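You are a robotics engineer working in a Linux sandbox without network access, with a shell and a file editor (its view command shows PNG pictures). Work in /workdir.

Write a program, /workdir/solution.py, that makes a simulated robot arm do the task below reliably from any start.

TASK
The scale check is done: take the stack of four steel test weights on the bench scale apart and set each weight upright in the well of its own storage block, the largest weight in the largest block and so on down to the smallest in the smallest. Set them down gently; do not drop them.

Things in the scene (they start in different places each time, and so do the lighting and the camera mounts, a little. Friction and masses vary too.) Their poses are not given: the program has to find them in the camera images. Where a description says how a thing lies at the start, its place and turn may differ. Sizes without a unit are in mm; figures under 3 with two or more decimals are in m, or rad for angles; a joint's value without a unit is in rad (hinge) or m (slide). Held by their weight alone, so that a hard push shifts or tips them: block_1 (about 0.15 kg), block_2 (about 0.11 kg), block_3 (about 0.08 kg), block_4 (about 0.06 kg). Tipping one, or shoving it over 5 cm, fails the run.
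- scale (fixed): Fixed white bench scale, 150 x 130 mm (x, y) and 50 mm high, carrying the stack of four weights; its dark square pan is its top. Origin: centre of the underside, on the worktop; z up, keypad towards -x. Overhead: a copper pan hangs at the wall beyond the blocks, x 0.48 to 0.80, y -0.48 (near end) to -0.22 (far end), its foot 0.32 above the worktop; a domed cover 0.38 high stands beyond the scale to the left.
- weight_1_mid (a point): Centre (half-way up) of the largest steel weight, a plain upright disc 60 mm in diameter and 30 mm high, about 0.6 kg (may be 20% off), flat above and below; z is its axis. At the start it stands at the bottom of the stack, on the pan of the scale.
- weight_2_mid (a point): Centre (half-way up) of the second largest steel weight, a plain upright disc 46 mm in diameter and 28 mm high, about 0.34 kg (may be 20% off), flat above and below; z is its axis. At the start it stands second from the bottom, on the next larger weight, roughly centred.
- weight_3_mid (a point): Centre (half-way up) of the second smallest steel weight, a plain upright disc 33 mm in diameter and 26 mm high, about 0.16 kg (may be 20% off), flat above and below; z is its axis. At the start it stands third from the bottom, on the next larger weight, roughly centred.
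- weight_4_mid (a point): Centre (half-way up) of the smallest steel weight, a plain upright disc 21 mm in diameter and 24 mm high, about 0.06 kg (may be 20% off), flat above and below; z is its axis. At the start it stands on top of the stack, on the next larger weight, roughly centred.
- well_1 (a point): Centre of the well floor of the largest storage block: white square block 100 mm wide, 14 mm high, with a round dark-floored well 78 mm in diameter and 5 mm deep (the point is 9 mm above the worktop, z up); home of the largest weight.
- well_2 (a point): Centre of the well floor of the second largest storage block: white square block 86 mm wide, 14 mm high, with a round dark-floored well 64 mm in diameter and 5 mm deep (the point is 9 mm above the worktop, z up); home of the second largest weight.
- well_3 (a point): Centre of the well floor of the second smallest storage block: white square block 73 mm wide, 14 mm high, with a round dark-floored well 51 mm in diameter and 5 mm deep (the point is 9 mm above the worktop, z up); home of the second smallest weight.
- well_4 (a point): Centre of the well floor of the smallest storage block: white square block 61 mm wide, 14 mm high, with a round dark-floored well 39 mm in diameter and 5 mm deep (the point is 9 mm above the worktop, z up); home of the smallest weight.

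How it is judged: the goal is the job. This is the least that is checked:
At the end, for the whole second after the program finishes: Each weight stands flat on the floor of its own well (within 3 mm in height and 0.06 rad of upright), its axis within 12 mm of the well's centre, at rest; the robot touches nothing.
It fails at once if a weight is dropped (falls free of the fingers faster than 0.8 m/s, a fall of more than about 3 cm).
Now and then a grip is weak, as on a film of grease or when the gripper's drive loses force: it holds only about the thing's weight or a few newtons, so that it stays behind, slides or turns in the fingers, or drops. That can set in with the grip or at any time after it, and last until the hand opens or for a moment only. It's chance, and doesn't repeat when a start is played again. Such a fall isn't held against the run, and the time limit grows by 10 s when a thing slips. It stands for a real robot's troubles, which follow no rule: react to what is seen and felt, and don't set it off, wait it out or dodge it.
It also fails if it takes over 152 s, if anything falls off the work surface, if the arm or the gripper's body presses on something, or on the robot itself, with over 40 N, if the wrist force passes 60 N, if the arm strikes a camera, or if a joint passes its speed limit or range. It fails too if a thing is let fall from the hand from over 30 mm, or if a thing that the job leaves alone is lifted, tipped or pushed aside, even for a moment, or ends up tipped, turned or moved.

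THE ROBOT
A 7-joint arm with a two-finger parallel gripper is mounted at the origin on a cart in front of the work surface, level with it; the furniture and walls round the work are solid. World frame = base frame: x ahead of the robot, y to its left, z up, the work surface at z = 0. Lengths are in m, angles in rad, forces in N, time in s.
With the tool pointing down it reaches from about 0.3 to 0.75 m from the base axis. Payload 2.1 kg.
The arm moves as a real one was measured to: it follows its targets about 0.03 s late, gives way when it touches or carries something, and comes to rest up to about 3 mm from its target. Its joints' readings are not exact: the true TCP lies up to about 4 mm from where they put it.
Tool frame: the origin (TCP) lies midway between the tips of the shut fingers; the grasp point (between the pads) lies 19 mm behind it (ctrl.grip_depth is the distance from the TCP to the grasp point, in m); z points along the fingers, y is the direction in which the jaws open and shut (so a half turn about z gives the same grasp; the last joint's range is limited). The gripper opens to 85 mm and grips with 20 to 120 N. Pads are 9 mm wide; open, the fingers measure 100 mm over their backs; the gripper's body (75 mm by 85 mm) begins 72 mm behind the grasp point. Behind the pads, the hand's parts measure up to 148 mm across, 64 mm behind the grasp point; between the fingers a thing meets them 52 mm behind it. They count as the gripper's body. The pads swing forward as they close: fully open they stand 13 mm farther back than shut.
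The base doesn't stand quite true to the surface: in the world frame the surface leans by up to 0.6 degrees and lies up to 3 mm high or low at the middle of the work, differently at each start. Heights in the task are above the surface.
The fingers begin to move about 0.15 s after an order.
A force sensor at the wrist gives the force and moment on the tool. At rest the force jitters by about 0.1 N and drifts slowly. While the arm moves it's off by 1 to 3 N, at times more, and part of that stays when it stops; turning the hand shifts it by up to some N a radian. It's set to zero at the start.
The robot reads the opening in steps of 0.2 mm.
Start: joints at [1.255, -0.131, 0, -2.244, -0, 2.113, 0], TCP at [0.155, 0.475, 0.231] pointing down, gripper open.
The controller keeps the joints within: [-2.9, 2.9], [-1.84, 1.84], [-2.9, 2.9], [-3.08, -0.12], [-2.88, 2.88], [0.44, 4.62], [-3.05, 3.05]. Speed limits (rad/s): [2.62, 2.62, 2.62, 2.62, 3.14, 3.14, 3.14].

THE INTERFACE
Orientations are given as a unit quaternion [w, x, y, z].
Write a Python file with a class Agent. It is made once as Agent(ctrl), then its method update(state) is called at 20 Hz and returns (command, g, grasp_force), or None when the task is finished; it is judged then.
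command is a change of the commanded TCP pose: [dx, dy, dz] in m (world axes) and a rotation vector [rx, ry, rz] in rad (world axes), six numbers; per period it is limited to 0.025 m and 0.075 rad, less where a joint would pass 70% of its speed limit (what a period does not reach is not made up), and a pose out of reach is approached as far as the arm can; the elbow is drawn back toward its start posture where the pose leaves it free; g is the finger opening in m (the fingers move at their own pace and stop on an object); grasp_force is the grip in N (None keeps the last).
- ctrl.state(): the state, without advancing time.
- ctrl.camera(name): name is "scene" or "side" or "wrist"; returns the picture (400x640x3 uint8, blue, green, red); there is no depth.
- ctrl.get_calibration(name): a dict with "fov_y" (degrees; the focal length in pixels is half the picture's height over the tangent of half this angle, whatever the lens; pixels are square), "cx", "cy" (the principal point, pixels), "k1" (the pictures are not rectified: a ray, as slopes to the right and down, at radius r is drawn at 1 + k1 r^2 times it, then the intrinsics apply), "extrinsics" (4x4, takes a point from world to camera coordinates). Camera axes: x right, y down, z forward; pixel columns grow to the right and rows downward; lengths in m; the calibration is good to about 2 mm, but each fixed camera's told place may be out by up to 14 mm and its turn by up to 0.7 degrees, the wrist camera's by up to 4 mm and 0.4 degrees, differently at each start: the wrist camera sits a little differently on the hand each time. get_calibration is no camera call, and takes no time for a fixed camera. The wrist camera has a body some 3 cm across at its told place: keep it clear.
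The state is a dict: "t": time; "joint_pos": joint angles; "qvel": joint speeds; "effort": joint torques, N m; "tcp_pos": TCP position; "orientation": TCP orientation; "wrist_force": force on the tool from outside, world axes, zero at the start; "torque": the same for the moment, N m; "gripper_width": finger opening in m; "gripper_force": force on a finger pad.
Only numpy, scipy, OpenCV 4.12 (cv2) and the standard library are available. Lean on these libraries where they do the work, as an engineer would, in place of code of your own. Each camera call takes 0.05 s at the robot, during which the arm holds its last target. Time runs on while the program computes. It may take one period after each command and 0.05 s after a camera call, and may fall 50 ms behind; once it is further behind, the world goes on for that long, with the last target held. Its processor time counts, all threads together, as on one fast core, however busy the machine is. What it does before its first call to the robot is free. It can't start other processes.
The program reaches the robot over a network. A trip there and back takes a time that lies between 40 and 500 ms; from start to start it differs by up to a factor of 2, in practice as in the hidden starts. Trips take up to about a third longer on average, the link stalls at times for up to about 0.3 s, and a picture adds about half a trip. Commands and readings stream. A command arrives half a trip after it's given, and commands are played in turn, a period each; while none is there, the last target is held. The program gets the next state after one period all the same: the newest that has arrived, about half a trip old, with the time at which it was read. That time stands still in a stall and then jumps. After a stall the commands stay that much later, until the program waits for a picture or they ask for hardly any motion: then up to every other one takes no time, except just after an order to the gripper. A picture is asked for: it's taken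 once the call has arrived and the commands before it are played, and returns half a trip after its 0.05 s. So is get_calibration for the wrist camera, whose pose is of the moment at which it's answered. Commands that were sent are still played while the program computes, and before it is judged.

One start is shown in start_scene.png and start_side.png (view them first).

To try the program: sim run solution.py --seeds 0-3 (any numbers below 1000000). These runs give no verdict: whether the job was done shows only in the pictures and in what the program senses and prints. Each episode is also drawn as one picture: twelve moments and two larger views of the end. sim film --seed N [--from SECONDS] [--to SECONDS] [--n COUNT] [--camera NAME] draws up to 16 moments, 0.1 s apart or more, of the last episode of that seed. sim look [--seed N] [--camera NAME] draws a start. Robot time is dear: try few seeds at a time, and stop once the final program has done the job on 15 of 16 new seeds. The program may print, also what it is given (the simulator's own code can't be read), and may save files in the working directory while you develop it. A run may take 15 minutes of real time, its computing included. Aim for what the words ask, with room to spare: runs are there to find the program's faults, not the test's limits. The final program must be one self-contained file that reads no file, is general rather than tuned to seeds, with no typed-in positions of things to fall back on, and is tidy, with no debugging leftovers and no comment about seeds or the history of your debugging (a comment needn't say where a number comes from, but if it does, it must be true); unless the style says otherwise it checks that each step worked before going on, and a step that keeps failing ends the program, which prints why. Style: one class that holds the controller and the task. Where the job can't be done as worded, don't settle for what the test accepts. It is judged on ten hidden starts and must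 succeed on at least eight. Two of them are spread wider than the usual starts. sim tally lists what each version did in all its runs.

View /workdir/start_scene.png

View /workdir/start_side.png

```bash
cd /workdir; ls -la; sim --help; sim run --help; sim look --help; sim film --help; nproc; python3 -V
```

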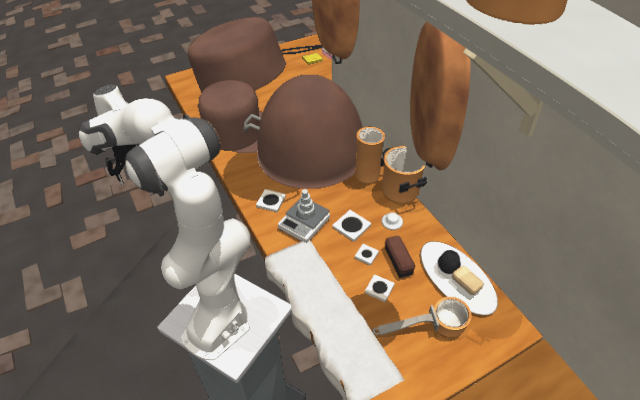

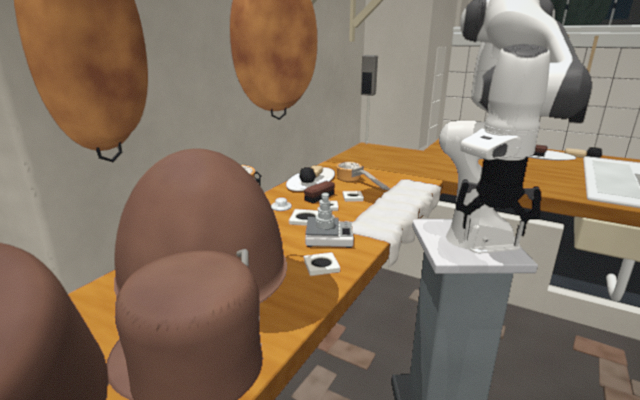

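```text
total 704
drwxr-xr-x  3 agent agent   4096 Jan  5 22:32 .
drwxr-xr-x 23 root  root    4096 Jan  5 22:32 ..
drwxr-xr-x  2 agent agent   4096 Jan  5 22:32 pics
-rw-r--r--  1 agent agent 332075 Jan  1  1970 start_scene.png
-rw-r--r--  1 agent agent 372330 Jan  1  1970 start_side.png
usage: sim [-h] {run,look,film,tally} ...

positional arguments:
  {run,look,film,tally}

options:
  -h, --help            show this help message and exit
usage: sim run [-h] [--seeds SEEDS] [--film] program

positional arguments:
  program

options:
  -h, --help     show this help message and exit
  --seeds SEEDS
  --film
usage: sim look [-h] [--seed SEED] [--camera CAMERA]

options:
  -h, --help       show this help message and exit
  --seed SEED
  --camera CAMERA
usage: sim film [-h] [--seed SEED] [--from START] [--to STOP] [--n N]
                [--camera CAMERA]

options:
  -h, --help       show this help message and exit
  --seed SEED
  --from START
  --to STOP
  --n N
  --camera CAMERA
4
Python 3.13.15
```

```bash
cd /workdir; for s in 1 2 3 4 5 6; do sim look --seed $s --camera scene; done; sim look --seed 1 --camera wrist; ls pics; sim tally
```

```text
picture: /workdir/pics/look_1.png
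picture: /workdir/pics/look_2.png
picture: /workdir/pics/look_3.png
picture: /workdir/pics/look_4.png
picture: /workdir/pics/look_5.png
picture: /workdir/pics/look_6.png
picture: /workdir/pics/look_7.png
look_1.png
look_2.png
look_3.png
look_4.png
look_5.png
look_6.png
look_7.png
no runs yet
```

```bash
cd /workdir; python3 -c "
import cv2,numpy as np
I=[cv2.imread(f'pics/look_{i}.png') for i in range(1,8)]
print([i.shape for i in I])
J=[cv2.resize(i[130:340,210:510],None,fx=2.2,fy=2.2,interpolation=cv2.INTER_CUBIC) for i in I[:6]]
cv2.imwrite('m.png',np.vstack([np.hstack(J[:3]),np.hstack(J[3:])]))"
```

View /workdir/m.png

View /workdir/pics/look_7.png

```text
[(400, 640, 3), (400, 640, 3), (400, 640, 3), (400, 640, 3), (400, 640, 3), (400, 640, 3), (400, 640, 3)]
```

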